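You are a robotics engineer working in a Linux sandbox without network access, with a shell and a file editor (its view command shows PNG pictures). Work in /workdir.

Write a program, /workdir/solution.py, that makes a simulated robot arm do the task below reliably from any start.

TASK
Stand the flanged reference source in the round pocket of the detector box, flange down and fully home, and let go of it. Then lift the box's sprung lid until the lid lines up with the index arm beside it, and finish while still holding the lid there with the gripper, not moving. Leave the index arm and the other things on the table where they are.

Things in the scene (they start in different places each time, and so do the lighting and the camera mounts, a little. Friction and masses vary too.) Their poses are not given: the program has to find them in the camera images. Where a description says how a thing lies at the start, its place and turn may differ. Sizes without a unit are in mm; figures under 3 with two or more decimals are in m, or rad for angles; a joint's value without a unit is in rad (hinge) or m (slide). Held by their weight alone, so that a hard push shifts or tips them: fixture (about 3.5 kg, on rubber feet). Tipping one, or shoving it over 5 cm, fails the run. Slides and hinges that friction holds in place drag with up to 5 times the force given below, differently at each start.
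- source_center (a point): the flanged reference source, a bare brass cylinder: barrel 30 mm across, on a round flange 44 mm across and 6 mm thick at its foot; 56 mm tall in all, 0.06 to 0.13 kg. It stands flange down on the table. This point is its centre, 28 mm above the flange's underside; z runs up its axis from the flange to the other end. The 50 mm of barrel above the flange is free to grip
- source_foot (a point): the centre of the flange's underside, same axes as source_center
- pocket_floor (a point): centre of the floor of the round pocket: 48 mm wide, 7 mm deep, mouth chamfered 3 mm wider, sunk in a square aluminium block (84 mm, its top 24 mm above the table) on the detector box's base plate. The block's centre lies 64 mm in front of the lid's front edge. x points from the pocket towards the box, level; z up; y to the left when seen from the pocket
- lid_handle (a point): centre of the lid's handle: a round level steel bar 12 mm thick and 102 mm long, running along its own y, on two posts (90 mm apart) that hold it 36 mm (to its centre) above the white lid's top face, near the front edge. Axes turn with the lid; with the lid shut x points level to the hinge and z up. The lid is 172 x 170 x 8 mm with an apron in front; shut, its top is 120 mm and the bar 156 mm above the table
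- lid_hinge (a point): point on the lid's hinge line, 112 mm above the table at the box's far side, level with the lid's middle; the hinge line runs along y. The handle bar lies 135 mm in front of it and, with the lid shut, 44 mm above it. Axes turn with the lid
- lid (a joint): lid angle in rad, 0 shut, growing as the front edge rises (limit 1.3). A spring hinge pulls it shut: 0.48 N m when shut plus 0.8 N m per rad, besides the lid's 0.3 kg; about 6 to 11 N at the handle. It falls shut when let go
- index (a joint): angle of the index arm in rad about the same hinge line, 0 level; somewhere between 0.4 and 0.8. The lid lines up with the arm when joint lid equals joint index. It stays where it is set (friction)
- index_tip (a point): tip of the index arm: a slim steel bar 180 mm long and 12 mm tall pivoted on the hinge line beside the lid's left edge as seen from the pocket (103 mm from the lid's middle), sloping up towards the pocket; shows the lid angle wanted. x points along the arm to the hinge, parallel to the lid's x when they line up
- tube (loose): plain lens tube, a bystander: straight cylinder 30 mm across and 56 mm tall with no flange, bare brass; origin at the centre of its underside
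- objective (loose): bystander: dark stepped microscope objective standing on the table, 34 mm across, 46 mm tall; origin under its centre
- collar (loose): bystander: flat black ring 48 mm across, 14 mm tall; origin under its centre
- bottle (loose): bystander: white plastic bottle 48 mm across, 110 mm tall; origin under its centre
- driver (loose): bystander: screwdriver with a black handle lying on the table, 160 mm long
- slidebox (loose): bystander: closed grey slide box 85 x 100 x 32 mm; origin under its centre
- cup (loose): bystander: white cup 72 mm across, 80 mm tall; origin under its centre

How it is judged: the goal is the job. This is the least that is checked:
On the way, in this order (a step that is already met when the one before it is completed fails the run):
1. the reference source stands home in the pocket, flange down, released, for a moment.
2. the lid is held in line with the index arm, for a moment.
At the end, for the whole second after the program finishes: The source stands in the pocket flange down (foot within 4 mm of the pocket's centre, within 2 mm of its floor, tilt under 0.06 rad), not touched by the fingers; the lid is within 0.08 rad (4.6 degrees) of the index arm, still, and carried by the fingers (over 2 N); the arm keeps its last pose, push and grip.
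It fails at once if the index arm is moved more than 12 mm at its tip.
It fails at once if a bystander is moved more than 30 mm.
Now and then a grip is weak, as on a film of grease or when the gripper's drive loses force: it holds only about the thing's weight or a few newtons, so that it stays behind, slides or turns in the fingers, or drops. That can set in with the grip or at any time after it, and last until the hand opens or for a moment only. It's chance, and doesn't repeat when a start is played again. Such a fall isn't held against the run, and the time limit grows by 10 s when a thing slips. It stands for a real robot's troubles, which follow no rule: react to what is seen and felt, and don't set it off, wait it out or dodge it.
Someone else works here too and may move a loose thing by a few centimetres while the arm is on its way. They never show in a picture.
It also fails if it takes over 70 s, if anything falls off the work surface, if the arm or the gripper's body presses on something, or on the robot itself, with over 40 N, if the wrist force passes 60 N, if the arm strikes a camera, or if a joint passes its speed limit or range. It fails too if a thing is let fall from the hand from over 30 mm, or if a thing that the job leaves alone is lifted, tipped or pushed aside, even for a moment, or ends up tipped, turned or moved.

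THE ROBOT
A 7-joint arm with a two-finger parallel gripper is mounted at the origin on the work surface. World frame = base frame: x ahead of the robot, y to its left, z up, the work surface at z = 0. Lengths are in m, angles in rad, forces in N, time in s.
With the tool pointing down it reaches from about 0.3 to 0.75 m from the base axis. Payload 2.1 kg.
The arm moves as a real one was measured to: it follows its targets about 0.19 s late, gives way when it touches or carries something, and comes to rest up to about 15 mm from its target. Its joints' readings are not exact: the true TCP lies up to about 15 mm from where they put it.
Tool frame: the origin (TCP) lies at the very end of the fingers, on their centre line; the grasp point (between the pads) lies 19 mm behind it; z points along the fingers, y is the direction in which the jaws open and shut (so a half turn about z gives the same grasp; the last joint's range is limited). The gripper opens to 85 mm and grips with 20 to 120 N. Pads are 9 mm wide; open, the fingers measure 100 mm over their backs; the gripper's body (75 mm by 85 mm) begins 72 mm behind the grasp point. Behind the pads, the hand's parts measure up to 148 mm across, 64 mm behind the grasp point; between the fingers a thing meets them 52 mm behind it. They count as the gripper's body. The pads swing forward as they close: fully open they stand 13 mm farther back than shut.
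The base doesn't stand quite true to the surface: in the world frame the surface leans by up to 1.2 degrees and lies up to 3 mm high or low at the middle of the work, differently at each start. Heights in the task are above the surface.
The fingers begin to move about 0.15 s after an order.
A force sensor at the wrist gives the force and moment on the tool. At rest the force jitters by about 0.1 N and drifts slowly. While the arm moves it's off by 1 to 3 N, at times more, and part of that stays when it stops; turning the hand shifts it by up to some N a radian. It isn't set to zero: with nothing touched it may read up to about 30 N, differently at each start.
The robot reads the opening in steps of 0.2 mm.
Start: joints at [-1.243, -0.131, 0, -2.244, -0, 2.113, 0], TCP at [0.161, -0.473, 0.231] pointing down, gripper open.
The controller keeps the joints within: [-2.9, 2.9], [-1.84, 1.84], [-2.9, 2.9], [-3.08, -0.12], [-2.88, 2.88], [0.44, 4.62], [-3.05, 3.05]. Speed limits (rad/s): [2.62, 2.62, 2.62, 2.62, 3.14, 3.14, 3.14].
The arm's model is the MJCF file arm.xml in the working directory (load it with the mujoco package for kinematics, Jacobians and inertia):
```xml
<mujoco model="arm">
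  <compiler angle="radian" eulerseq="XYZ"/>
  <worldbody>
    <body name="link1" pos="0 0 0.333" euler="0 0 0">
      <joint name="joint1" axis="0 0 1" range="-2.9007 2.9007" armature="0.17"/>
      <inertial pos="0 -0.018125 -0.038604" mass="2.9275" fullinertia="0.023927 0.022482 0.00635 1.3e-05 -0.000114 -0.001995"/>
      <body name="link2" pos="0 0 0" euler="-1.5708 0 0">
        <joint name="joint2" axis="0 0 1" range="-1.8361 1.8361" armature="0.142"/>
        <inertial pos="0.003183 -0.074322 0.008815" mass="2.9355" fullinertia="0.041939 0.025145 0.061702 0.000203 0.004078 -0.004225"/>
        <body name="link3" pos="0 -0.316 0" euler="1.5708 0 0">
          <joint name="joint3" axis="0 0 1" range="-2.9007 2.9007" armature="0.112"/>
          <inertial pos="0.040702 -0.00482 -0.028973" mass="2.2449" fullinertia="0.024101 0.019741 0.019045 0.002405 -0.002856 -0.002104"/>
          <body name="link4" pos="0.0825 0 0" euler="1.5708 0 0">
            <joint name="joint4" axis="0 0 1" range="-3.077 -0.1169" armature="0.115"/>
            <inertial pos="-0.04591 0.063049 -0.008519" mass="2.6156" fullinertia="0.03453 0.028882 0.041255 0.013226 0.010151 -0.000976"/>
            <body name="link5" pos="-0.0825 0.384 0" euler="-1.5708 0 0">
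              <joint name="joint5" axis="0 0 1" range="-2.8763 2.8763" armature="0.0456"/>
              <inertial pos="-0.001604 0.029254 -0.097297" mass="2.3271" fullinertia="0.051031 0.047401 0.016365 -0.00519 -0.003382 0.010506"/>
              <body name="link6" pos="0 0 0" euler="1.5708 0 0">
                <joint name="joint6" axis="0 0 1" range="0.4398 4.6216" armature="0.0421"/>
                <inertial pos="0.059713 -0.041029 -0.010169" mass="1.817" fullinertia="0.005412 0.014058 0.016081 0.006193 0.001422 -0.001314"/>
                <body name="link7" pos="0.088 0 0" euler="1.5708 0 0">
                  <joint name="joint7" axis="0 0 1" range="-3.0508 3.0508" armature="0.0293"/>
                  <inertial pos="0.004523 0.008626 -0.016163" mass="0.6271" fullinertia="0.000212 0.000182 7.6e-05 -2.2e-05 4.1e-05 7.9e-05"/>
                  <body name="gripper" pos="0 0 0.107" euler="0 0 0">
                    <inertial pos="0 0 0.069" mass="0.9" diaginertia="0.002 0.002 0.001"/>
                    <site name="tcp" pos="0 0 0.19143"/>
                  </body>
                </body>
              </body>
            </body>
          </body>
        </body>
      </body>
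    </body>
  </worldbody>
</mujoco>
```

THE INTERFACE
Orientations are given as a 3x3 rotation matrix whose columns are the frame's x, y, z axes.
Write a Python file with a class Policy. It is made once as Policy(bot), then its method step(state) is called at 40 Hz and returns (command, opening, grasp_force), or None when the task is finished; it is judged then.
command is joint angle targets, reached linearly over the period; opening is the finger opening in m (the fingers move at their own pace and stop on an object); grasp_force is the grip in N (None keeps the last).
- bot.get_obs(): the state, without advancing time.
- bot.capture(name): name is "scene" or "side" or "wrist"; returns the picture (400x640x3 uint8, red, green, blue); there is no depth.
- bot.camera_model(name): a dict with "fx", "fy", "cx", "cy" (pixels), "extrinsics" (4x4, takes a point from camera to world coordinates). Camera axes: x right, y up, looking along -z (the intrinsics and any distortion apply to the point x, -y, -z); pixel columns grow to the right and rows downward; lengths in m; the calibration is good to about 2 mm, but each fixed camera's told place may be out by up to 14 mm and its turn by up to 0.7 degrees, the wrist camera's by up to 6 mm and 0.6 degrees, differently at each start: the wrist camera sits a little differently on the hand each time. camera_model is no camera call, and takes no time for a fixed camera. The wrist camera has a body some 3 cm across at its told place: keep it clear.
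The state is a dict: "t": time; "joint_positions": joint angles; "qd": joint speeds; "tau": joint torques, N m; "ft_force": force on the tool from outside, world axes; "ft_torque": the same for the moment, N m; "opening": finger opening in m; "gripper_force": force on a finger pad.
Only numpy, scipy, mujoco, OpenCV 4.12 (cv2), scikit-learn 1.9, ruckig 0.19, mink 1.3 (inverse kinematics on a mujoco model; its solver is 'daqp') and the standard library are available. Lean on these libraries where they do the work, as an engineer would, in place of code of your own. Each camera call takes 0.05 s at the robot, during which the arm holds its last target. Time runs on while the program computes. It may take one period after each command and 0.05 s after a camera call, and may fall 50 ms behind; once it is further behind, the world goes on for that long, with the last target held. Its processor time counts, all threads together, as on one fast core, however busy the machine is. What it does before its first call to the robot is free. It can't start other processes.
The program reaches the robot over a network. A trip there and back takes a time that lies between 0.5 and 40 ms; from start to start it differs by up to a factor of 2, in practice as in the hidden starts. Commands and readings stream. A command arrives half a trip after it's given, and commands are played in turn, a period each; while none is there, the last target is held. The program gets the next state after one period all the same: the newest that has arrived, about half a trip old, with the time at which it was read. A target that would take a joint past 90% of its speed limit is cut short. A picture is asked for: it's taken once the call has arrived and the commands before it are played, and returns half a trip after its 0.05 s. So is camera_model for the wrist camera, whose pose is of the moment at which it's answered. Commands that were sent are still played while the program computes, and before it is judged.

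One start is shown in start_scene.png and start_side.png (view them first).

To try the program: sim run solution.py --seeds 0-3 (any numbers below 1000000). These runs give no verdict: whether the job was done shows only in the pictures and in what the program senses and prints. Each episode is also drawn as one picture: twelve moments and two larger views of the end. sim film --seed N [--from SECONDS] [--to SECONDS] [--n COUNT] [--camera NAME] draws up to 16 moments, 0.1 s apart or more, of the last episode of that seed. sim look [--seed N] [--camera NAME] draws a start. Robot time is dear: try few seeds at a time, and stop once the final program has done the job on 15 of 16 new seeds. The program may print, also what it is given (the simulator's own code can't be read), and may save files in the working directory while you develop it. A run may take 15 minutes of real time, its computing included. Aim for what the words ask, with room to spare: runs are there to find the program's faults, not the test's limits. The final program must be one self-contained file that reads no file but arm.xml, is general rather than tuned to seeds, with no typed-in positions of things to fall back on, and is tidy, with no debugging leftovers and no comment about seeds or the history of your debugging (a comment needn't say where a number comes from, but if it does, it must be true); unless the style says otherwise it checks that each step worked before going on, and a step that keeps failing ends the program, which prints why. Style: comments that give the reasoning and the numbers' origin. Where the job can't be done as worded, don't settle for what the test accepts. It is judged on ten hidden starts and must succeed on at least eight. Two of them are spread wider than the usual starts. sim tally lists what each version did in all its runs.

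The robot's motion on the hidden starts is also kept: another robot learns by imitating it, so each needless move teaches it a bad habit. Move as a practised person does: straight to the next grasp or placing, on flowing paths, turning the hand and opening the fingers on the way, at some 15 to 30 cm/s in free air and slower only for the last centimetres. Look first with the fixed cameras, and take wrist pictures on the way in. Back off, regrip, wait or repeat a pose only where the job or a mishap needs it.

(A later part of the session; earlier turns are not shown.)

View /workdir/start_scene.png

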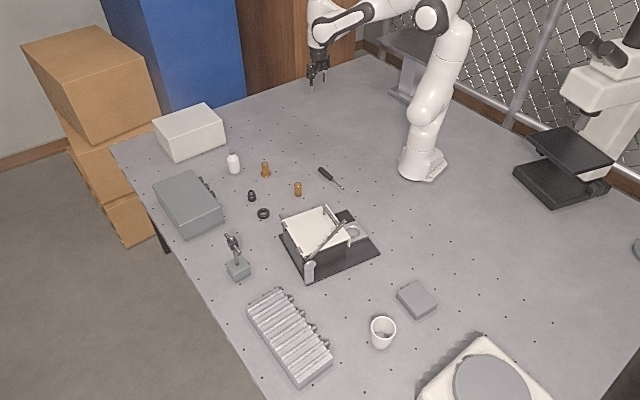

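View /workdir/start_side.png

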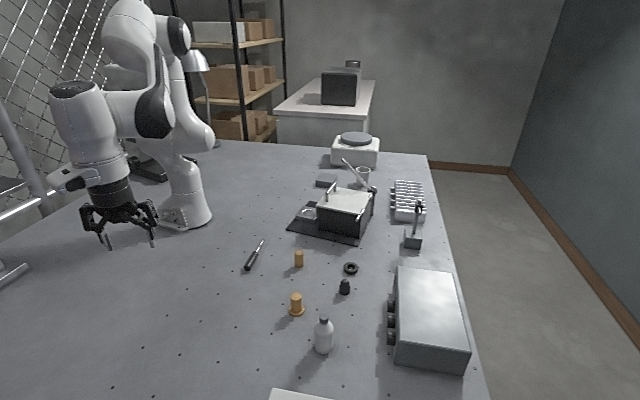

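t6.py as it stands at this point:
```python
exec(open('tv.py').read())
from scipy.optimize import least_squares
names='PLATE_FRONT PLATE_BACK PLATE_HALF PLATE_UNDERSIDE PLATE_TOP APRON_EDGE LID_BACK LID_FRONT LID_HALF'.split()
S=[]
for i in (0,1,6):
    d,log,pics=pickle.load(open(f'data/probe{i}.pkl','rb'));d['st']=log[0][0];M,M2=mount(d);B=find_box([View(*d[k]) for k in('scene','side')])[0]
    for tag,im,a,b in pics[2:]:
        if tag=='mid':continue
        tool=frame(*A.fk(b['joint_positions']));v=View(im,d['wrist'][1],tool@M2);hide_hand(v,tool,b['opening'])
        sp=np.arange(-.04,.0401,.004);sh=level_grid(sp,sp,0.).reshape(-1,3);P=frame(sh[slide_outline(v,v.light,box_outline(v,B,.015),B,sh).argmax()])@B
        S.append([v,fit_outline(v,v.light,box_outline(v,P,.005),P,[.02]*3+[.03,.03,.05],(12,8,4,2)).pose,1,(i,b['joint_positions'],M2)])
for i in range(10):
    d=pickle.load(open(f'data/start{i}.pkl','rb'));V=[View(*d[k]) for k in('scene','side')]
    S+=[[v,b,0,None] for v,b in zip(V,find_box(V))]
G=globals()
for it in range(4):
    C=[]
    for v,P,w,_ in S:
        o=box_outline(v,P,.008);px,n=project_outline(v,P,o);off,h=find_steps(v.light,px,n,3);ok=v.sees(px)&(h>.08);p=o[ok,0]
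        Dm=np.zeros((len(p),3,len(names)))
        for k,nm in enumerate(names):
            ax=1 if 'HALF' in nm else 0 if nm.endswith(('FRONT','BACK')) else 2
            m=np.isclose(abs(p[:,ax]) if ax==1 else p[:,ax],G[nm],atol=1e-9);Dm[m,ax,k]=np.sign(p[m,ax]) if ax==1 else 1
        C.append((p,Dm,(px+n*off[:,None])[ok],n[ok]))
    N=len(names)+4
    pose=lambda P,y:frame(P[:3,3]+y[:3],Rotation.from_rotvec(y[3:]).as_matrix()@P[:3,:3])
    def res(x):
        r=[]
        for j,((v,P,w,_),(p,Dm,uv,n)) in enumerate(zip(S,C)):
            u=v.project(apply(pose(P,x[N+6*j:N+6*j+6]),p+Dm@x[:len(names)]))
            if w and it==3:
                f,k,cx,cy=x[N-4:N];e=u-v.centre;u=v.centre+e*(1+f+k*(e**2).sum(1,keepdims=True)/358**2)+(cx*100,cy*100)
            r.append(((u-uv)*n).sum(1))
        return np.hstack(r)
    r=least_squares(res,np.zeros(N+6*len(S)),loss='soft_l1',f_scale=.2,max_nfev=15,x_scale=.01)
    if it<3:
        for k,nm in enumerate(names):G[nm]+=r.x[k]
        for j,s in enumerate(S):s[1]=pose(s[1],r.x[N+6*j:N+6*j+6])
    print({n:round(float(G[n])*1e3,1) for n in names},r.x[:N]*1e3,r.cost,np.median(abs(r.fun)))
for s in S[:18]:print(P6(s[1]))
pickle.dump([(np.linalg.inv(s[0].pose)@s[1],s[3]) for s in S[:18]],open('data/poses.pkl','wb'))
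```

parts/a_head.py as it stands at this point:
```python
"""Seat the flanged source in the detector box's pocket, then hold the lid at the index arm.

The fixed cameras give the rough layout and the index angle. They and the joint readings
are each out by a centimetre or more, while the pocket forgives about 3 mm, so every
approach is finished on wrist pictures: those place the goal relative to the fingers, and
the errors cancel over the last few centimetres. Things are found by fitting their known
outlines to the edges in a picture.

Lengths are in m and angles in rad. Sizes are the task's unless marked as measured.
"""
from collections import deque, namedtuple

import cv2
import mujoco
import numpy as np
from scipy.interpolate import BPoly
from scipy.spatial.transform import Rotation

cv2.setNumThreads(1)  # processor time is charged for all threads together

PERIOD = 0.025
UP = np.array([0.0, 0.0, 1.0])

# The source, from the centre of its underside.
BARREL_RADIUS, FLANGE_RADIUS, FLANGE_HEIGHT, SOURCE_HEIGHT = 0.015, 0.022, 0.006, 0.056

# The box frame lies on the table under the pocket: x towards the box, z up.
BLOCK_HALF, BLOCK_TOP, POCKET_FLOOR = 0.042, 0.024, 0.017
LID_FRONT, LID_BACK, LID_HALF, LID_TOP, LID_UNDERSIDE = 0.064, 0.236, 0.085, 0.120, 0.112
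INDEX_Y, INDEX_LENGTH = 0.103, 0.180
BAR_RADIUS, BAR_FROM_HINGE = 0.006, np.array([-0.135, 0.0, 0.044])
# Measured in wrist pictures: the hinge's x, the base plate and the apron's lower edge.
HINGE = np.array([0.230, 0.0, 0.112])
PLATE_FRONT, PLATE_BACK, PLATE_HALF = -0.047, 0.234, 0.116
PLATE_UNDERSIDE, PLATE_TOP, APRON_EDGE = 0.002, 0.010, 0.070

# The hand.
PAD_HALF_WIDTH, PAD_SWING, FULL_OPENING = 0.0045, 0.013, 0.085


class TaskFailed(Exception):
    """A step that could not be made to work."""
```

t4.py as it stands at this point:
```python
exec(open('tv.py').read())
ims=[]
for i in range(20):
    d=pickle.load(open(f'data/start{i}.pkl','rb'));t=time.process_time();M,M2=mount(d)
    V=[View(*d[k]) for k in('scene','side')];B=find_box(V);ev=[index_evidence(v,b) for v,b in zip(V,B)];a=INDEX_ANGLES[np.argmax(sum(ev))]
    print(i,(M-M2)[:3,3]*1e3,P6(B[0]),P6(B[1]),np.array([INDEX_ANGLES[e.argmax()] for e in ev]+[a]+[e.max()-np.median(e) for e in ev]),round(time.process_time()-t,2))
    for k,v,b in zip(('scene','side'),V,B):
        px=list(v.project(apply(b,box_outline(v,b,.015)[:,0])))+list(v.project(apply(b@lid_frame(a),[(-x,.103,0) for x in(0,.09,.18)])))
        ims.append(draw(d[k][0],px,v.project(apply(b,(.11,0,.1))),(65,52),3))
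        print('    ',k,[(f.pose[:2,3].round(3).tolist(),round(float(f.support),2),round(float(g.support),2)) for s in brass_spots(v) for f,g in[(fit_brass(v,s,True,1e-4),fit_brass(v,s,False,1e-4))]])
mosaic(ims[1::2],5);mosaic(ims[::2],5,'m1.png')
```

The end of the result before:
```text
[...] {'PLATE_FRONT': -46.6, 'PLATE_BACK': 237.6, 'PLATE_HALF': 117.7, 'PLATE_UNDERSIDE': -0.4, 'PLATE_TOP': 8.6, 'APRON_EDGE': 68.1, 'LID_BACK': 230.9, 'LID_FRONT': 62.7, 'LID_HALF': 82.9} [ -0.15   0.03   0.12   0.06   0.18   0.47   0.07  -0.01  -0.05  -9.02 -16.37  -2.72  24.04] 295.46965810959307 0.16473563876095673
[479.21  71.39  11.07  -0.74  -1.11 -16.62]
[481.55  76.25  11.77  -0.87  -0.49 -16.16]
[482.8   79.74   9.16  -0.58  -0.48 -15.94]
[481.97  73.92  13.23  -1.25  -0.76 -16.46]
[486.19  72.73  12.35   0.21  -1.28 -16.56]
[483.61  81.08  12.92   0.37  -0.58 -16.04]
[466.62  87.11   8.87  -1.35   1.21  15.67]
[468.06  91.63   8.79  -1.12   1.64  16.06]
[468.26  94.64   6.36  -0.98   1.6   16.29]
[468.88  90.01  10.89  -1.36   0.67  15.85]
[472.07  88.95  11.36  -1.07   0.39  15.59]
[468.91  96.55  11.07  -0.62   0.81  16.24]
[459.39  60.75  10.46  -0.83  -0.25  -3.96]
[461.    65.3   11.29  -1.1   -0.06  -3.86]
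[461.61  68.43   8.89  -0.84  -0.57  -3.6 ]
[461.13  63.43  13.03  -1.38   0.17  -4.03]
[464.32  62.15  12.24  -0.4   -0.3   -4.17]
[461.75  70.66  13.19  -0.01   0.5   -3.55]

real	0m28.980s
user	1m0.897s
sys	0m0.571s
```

```bash
cd /workdir; sed -i "s/APRON_EDGE LID_BACK LID_FRONT LID_HALF'/APRON_EDGE BLOCK_HALF'/; s/            m=np.isclose(abs/            if nm=='BLOCK_HALF': m=np.isclose(abs(p[:,0]),G[nm],atol=1e-9);Dm[m,0,k]=np.sign(p[m,0])\n&/" t6.py; python t6.py
cat > t7.py <<'E'
exec(open('tv.py').read())
from scipy.optimize import least_squares
S=pickle.load(open('data/poses.pkl','rb'))
def res(x):
    r=[]
    for k in range(3):
        T=np.array([P6(frame(*A.fk(q+x[:7]))@frame((0,0,0),Rotation.from_rotvec(x[7+3*k:10+3*k]).as_matrix())@M@C) for C,(i,q,M) in S[6*k:6*k+6]])
        r.append((T-T.mean(0))*[1,1,.5,1,1,3])
    return np.r_[np.ravel(r),x[:7]/.02,x[7:]/.006]
r=least_squares(res,np.zeros(16));print(r.x*1e3,r.fun[:108].reshape(-1,6))
E
python t7.py
```

```text
{'PLATE_FRONT': -47.3, 'PLATE_BACK': 240.6, 'PLATE_HALF': 119.2, 'PLATE_UNDERSIDE': -2.2, 'PLATE_TOP': 9.1, 'APRON_EDGE': 68.0, 'BLOCK_HALF': 42.7} [   -0.3      6.63     3.16    -4.17    -0.93    -1.95     0.69 -1460.22  -662.84   790.96   -65.69] 315.72324314476333 0.1756423936578254
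{'PLATE_FRONT': -47.4, 'PLATE_BACK': 241.8, 'PLATE_HALF': 119.9, 'PLATE_UNDERSIDE': -2.1, 'PLATE_TOP': 8.3, 'APRON_EDGE': 68.6, 'BLOCK_HALF': 42.8} [ -0.13   1.15   0.73   0.11  -0.81   0.57   0.12 -15.92   0.51  51.57 -21.37] 306.9726896902647 0.16828623467392118
{'PLATE_FRONT': -47.4, 'PLATE_BACK': 241.9, 'PLATE_HALF': 120.0, 'PLATE_UNDERSIDE': -2.0, 'PLATE_TOP': 8.1, 'APRON_EDGE': 68.6, 'BLOCK_HALF': 42.8} [ -0.01   0.11   0.09   0.07  -0.18   0.03  -0.    -0.56 -23.72 -95.31 -33.47] 306.63044479256405 0.16873076699239686
{'PLATE_FRONT': -47.4, 'PLATE_BACK': 241.9, 'PLATE_HALF': 120.0, 'PLATE_UNDERSIDE': -2.0, 'PLATE_TOP': 8.1, 'APRON_EDGE': 68.6, 'BLOCK_HALF': 42.8} [-0.06 -0.16 -0.05 -0.12  0.28  0.25 -0.   -2.22 -9.74  3.92 21.1 ] 304.7760737089734 0.16708676063843275
[480.88  72.46   3.56  -0.93  -1.05 -16.52]
[483.04  75.61   5.42  -0.89  -0.56 -16.17]
[484.51  79.06   4.72  -0.58  -0.62 -15.94]
[482.96  73.24   5.91  -1.24  -0.83 -16.46]
[485.01  75.14   4.2   -0.05  -1.38 -16.52]
[485.18  82.13   6.86   0.24  -0.8  -15.99]
[467.13  88.98   1.49  -1.46   1.22  15.76]
[469.11  91.97   2.15  -0.87   1.83  16.14]
[469.63  94.99   1.89  -0.96   1.5   16.3 ]
[469.35  89.94   3.71  -1.36   0.85  15.91]
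[469.13  90.18   3.89  -1.37   0.49  15.71]
[469.41  98.33   5.24  -0.83   0.61  16.3 ]
[460.54  62.11   3.1   -1.02  -0.27  -3.95]
[462.29  64.93   5.    -1.11  -0.02  -3.85]
[463.17  68.03   4.41  -0.89  -0.57  -3.61]
[462.39  62.92   5.48  -1.43  -0.28  -4.12]
[462.47  63.92   4.03  -0.67  -0.48  -4.11]
[462.95  71.93   7.11  -0.09   0.21  -3.49]
[ 0.   21.51 -3.26 -4.56 16.55  4.98 -8.17  6.58 -3.56 -2.07  0.29 -2.07  1.9   1.65 -3.7  -0.56] [[-0.45 -0.14  0.12  0.06 -0.39 -0.37]
 [-0.03 -0.1  -0.15 -0.08  0.26  0.21]
 [ 0.53 -0.12 -0.56  0.02  0.25  0.4 ]
 [-0.2  -0.4   0.09 -0.37  0.04 -0.28]
 [-0.28  0.39 -0.15  0.27 -0.29 -0.02]
 [ 0.44  0.37  0.64  0.1   0.12  0.05]
 [-0.16 -0.3   0.13 -0.09 -0.1  -0.35]
 [ 0.11  0.17 -0.44  0.4   0.73  0.4 ]
 [ 0.23  0.36 -0.56  0.14  0.51  0.33]
 [ 0.19 -0.38  0.26 -0.02 -0.24 -0.03]
 [-0.72  0.55  0.31 -0.14 -0.54 -0.06]
 [ 0.34 -0.4   0.31 -0.29 -0.36 -0.28]
 [-0.11 -0.11 -0.04  0.19 -0.21  0.19]
 [-0.06  0.03 -0.05 -0.06  0.25  0.01]
 [ 0.3   0.03 -0.31 -0.04 -0.25  0.15]
 [-0.01 -0.26  0.19 -0.31  0.01 -0.48]
 [-0.3   0.3  -0.4   0.14 -0.21 -0.  ]
 [ 0.17 -0.    0.61  0.09  0.4   0.13]]
```

```bash
cd /workdir; python - <<'E'
s=open('parts/a_head.py').read()
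s=s.replace("-0.047, 0.234, 0.116","-0.0474, 0.242, 0.120").replace("0.002, 0.010, 0.070","-0.001, 0.008, 0.0686\nBLOCK_HALF = 0.0428").replace("BLOCK_HALF, BLOCK_TOP, POCKET_FLOOR = 0.042, ","BLOCK_TOP, POCKET_FLOOR = ").replace("# Measured in wrist pictures: the hinge's x, the base plate and the apron's lower edge.","# Measured as they show in wrist pictures: the hinge's x, the plate, the apron and the block.")
open('parts/a_head.py','w').write(s)
E
cat >> parts/c_percept.py <<'E'
def flange_share(view, foot):
    """Brass across the foot over brass across the waist: 44/30 for the source, 1 for the tube."""
    across = np.outer(np.linspace(-0.03, 0.03, 31), unit(np.cross(UP, foot - view.eye)))
    low, waist = (np.clip(sample(view.brass, view.project(foot + across + height * UP)), 0, 0.2).sum()
                  for height in (0.002, 0.03))
    return min(low / max(waist, 1.5), 1.6)


def find_brass(views):
    """Feet of the brass things in the fixed views, the likeliest source first."""
    things = []
    for view in views:
        for spot in brass_spots(view):
            fit = max((fit_brass(view, spot, flanged, 1e-4) for flanged in (True, False)),
                      key=lambda f: f.support)
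            foot = fit.pose[:3, 3]
            sighting = (foot, flange_share(view, foot))
            same = [t for t in things if np.linalg.norm(t[0][0] - foot) < 0.04]
            if same:
                same[0].append(sighting)
            elif fit.support > 0.35:
                things.append([sighting])
    things.sort(key=lambda t: -max(share for _, share in t))  # hiding only lowers the share
    return things
    return [np.mean([foot for foot, _ in t], axis=0) for t in things]


def find_bottle(views, near):
    """The likeliest place of the white bottle around `near`, or None if it isn't there."""
    span = np.arange(-0.2, 0.2, 0.006)
    feet = level_grid(near[0] + span, near[1] + span, 0.0)
    total = 0
    for view in views:
        outline = cylinder_silhouette(BOTTLE_RADIUS, 0, 0.08, view.eye - near)[::2]  # to its shoulder
        score = slide_outline(view, view.light - 4 * np.maximum(view.brass - 0.04, 0), outline, frame(near),
                              feet.reshape(-1, 3) - near).reshape(feet.shape[:2])
        total = total + score + cv2.dilate(score, np.ones((5, 5)))  # the views may disagree by 12 mm
    best = np.unravel_index(np.argmax(total), total.shape)
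    return feet[best], total[best]


E
echo 'BOTTLE_RADIUS=.024' >> tv.py
cat > t4.py <<'E'
exec(open('tv.py').read())
ims=[];im2=[]
for i in range(20):
    d=pickle.load(open(f'data/start{i}.pkl','rb'));t=time.process_time()
    V=[View(*d[k]) for k in('scene','side')];B=find_box(V);ev=[index_evidence(v,b) for v,b in zip(V,B)];a=INDEX_ANGLES[np.argmax(sum(ev))]
    v,b=V[1],B[1];px=list(v.project(apply(b,box_outline(v,b,.015)[:,0])))+list(v.project(apply(b@lid_frame(a),[(-x,.103,0) for x in(0,.09,.18)])))
    ims.append(draw(d['side'][0],px,v.project(apply(b,(.11,0,.1))),(65,52),3))
    c=np.mean([b[:3,3] for b in B],0)
    for v,b in zip(V,B):v.pose[:3,3]+=c-b[:3,3]
    T=find_brass(V);bo=find_bottle(V,T[0][0][0])
    print(i,np.array([INDEX_ANGLES[e.argmax()] for e in ev]+[a]+[e.max()-np.median(e) for e in ev]),[[(*(f[:2]*1e3).round().astype(int).tolist(),round(float(s),2)) for f,s in t] for t in T],round(bo[1],2))
    im2.append(draw(d['scene'][0],V[0].project(np.array([T[0][0][0]]+[bo[0]+UP*z for z in np.arange(0,.1,.01)])),(270,185),(65,52),3))
mosaic(ims,5);mosaic(im2,5,'m1.png')
E
python t4.py
```

View /workdir/m1.png

```text
0 [0.81 0.81 0.81 0.2  0.08] [[(503, -124, 0.77), (508, -137, 0.9)], [(572, -310, 0.84), (573, -314, 0.8)]] 0.42
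1 [0.57 0.53 0.61 0.09 0.1 ] [[(546, -344, 1.43), (542, -346, 1.45)], [(536, -179, 0.96), (535, -182, 0.86)]] 0.34
2 [0.68 0.81 0.68 0.13 0.12] [[(574, -367, 1.26), (570, -388, 1.38)], [(505, -239, 0.93), (503, -252, 0.83)]] 0.41
3 [0.46 0.39 0.39 0.16 0.09] [[(489, -165, 1.38), (483, -161, 1.34)], [(495, -366, 0.94), (487, -366, 0.87)]] 0.34
4 [0.66 0.7  0.7  0.13 0.13] [[(408, -106, 1.26), (409, -99, 1.33)], [(473, -390, 0.86), (476, -381, 0.86)]] 0.35
5 [0.46 0.45 0.48 0.09 0.14] [[(558, -237, 1.28), (563, -246, 0.76)], [(565, -348, 0.99), (573, -385, 0.0)]] 0.36
6 [0.81 0.83 0.83 0.19 0.17] [[(413, -315, 1.38), (407, -316, 1.6)], [(556, -199, 0.87), (552, -201, 0.89)]] 0.26
7 [0.61 0.53 0.55 0.1  0.16] [[(519, -301, 1.33), (523, -326, 1.4)], [(508, -206, 0.85), (510, -219, 0.91)]] 0.37
8 [0.69 0.77 0.77 0.1  0.12] [[(477, -302, 1.26), (483, -287, 1.46)], [(502, -418, 0.7), (504, -406, 0.86)]] 0.29
9 [0.71 0.71 0.71 0.04 0.29] [[(591, -291, 1.38), (594, -291, 1.26)], [(554, -229, 0.96)]] 0.33
10 [0.65 0.67 0.67 0.13 0.06] [[(453, -204, 1.29), (449, -211, 1.39)], [(570, -295, 0.85), (570, -309, 0.2)]] 0.26
11 [0.48 0.5  0.48 0.18 0.08] [[(637, -207, 1.31), (640, -198, 1.41)], [(539, -418, 0.95), (543, -411, 0.8)]] 0.41
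12 [0.48 0.57 0.58 0.12 0.2 ] [[(584, -375, 1.15), (591, -356, 0.65)], [(480, -206, 0.84), (487, -198, 0.88)]] 0.35
13 [0.33 0.45 0.45 0.11 0.09] [[(448, -187, 1.27), (446, -185, 1.36)], [(513, -365, 0.91), (516, -370, 0.8)]] 0.3
14 [0.59 0.63 0.61 0.1  0.09] [[(462, -303, 1.38), (458, -312, 1.54)], [(507, -196, 0.25), (502, -197, 0.93)]] 0.35
15 [0.61 0.6  0.6  0.13 0.09] [[(432, -302, 1.36), (431, -328, 1.45)], [(545, -344, 0.97), (543, -366, 0.87)]] 0.31
16 [0.67 0.68 0.68 0.11 0.11] [[(505, -473, 1.19), (510, -476, 1.48)], [(430, -223, 0.91), (434, -221, 0.94)]] 0.3
17 [0.53 0.54 0.54 0.12 0.18] [[(383, -409, 1.29), (383, -429, 1.14)], [(495, -250, 0.75), (495, -251, 0.88)]] 0.31
18 [0.81 0.87 0.85 0.17 0.19] [[(507, -298, 1.33), (517, -323, 1.24)], [(537, -161, 0.8), (543, -165, 0.89)]] 0.28
19 [0.51 0.53 0.51 0.09 0.09] [[(443, -447, 1.2), (447, -453, 1.47)], [(523, -214, 0.88), (528, -213, 0.88)]] 0.25
```

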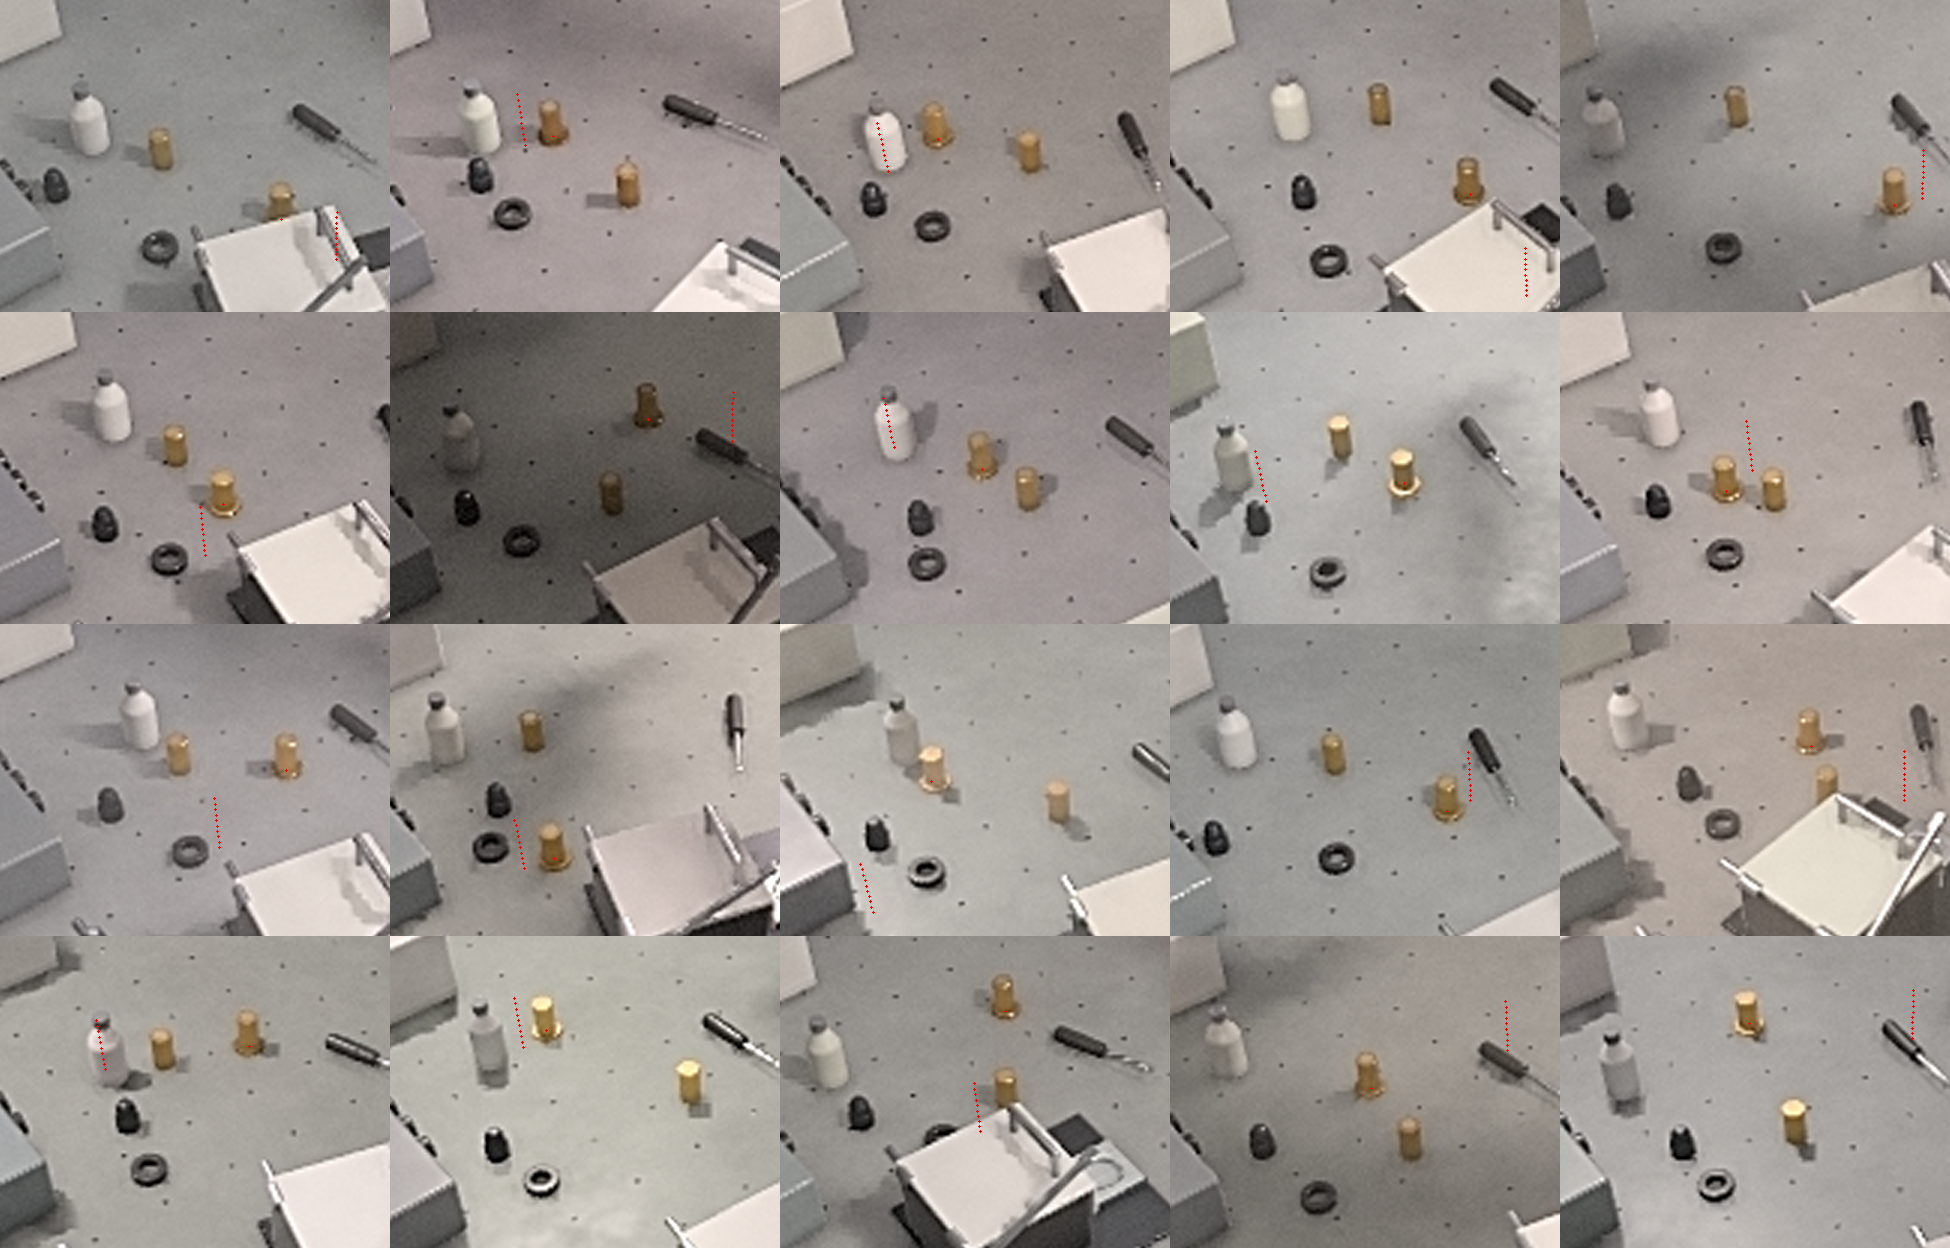

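```bash
cd /workdir; python - <<'E'
s=open('parts/c_percept.py').read()
s=s[:s.index('def find_bottle')]+'''def find_bottle(views, near):
    """The bottle's foot, if it stands around `near`.

    Its white body can match the table, but its cap is always darker than the shoulder below
    and the table beside it, and only a tall thing shows that at this height in both views.
    """
    span = np.arange(-0.25, 0.25, 0.004)
    feet = level_grid(near[0] + span, near[1] + span, 0.0)
    scores = []
    for view in views:
        light = cv2.GaussianBlur(view.light, (0, 0), 0.8)
        across = unit(np.cross(UP, near - view.eye))
        cap, left, right, shoulder, *beside = (
            sample(light, view.project(feet + out * across + height * UP))
            for out, height in ((0, 0.097), (0.02, 0.105), (-0.02, 0.105), (0, 0.073),
                                (0.035, 0.073), (-0.035, 0.073)))
        brass = sample(view.brass, view.project(feet + 0.09 * UP)) > BRASS_LEVEL
        score = (np.minimum(np.min([left, right, shoulder], axis=0) - cap, 0.15)
                 + np.minimum(shoulder - np.maximum(*beside), 0.15))
        # The two views may disagree by 2 cm.
        scores.append(cv2.dilate(np.where(brass, 0, score), np.ones((7, 7))))
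    total = cv2.blur(np.min(scores, axis=0) + np.mean(scores, axis=0), (3, 3))
    best = np.unravel_index(np.argmax(total), total.shape)
    print(total[np.linalg.norm(feet-feet[best],axis=2)>.05].max())
    return feet[best], total[best]


'''
s=s.replace('''    low, waist = (np.clip(sample(view.brass, view.project(foot + across + height * UP)), 0, 0.2).sum()
                  for height in (0.002, 0.03))
''','''    pixels = view.project(foot + across + np.outer((0.002, 0.03), UP)[:, None])
    glint = sample(view.light, pixels) > np.log(225 + 30)  # burnt out, so without colour
    low, waist = np.clip(sample(view.brass, pixels) + glint, 0, 0.2).sum(axis=1)
''')
open('parts/c_percept.py','w').write(s)
E
python t4.py | sed 's/\[[0-9. ]*\] //' | paste - -
```

View /workdir/m1.png

```text
0.4085398	0 [[(503, -124, 0.77), (508, -137, 0.93)], [(572, -310, 0.84), (573, -314, 0.8)]] 0.41
0.30450064	1 [[(546, -344, 1.43), (542, -346, 1.45)], [(536, -179, 0.96), (535, -182, 0.86)]] 0.5
0.3098692	2 [[(574, -367, 1.26), (570, -388, 1.46)], [(505, -239, 0.93), (503, -252, 0.83)]] 0.52
0.3381808	3 [[(489, -165, 1.38), (483, -161, 1.34)], [(495, -366, 0.94), (487, -366, 0.87)]] 0.34
0.3474725	4 [[(408, -106, 1.26), (409, -99, 1.33)], [(473, -390, 0.86), (476, -381, 0.86)]] 0.42
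0.40303636	5 [[(558, -237, 1.28), (563, -246, 1.03)], [(565, -348, 0.99), (573, -385, 0.0)]] 0.6
0.19755435	6 [[(413, -315, 1.38), (407, -316, 1.6)], [(556, -199, 0.87), (552, -201, 0.89)]] 0.5
0.31456882	7 [[(519, -301, 1.33), (523, -326, 1.4)], [(508, -206, 0.85), (510, -219, 0.91)]] 0.56
0.3255398	8 [[(477, -302, 1.26), (483, -287, 1.46)], [(502, -418, 0.7), (504, -406, 0.86)]] 0.45
0.2932417	9 [[(591, -291, 1.38), (594, -291, 1.54)], [(554, -229, 0.96)]] 0.38
0.25508967	10 [[(453, -204, 1.29), (449, -211, 1.39)], [(570, -295, 0.85), (570, -309, 0.2)]] 0.39
0.3314902	11 [[(637, -207, 1.31), (640, -198, 1.41)], [(539, -418, 0.95), (543, -411, 0.8)]] 0.38
0.26593333	12 [[(584, -375, 1.15), (591, -356, 0.65)], [(480, -206, 0.84), (487, -198, 0.88)]] 0.36
0.2891277	13 [[(448, -187, 1.27), (446, -185, 1.44)], [(513, -365, 0.91), (516, -370, 0.8)]] 0.29
0.31866592	14 [[(462, -303, 1.38), (458, -312, 1.54)], [(507, -196, 0.84), (502, -197, 0.93)]] 0.6
0.29404694	15 [[(432, -302, 1.36), (431, -328, 1.45)], [(545, -344, 0.97), (543, -366, 0.87)]] 0.55
0.32331067	16 [[(505, -473, 1.27), (510, -476, 1.48)], [(430, -223, 0.91), (434, -221, 0.94)]] 0.6
0.24289152	17 [[(383, -409, 1.29), (383, -429, 1.23)], [(495, -250, 0.75), (495, -251, 0.88)]] 0.35
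0.311576	18 [[(507, -298, 1.33), (517, -323, 1.24)], [(537, -161, 0.8), (543, -165, 0.89)]] 0.4
0.26663744	19 [[(443, -447, 1.2), (447, -453, 1.47)], [(523, -214, 0.88), (528, -213, 0.88)]] 0.38
```

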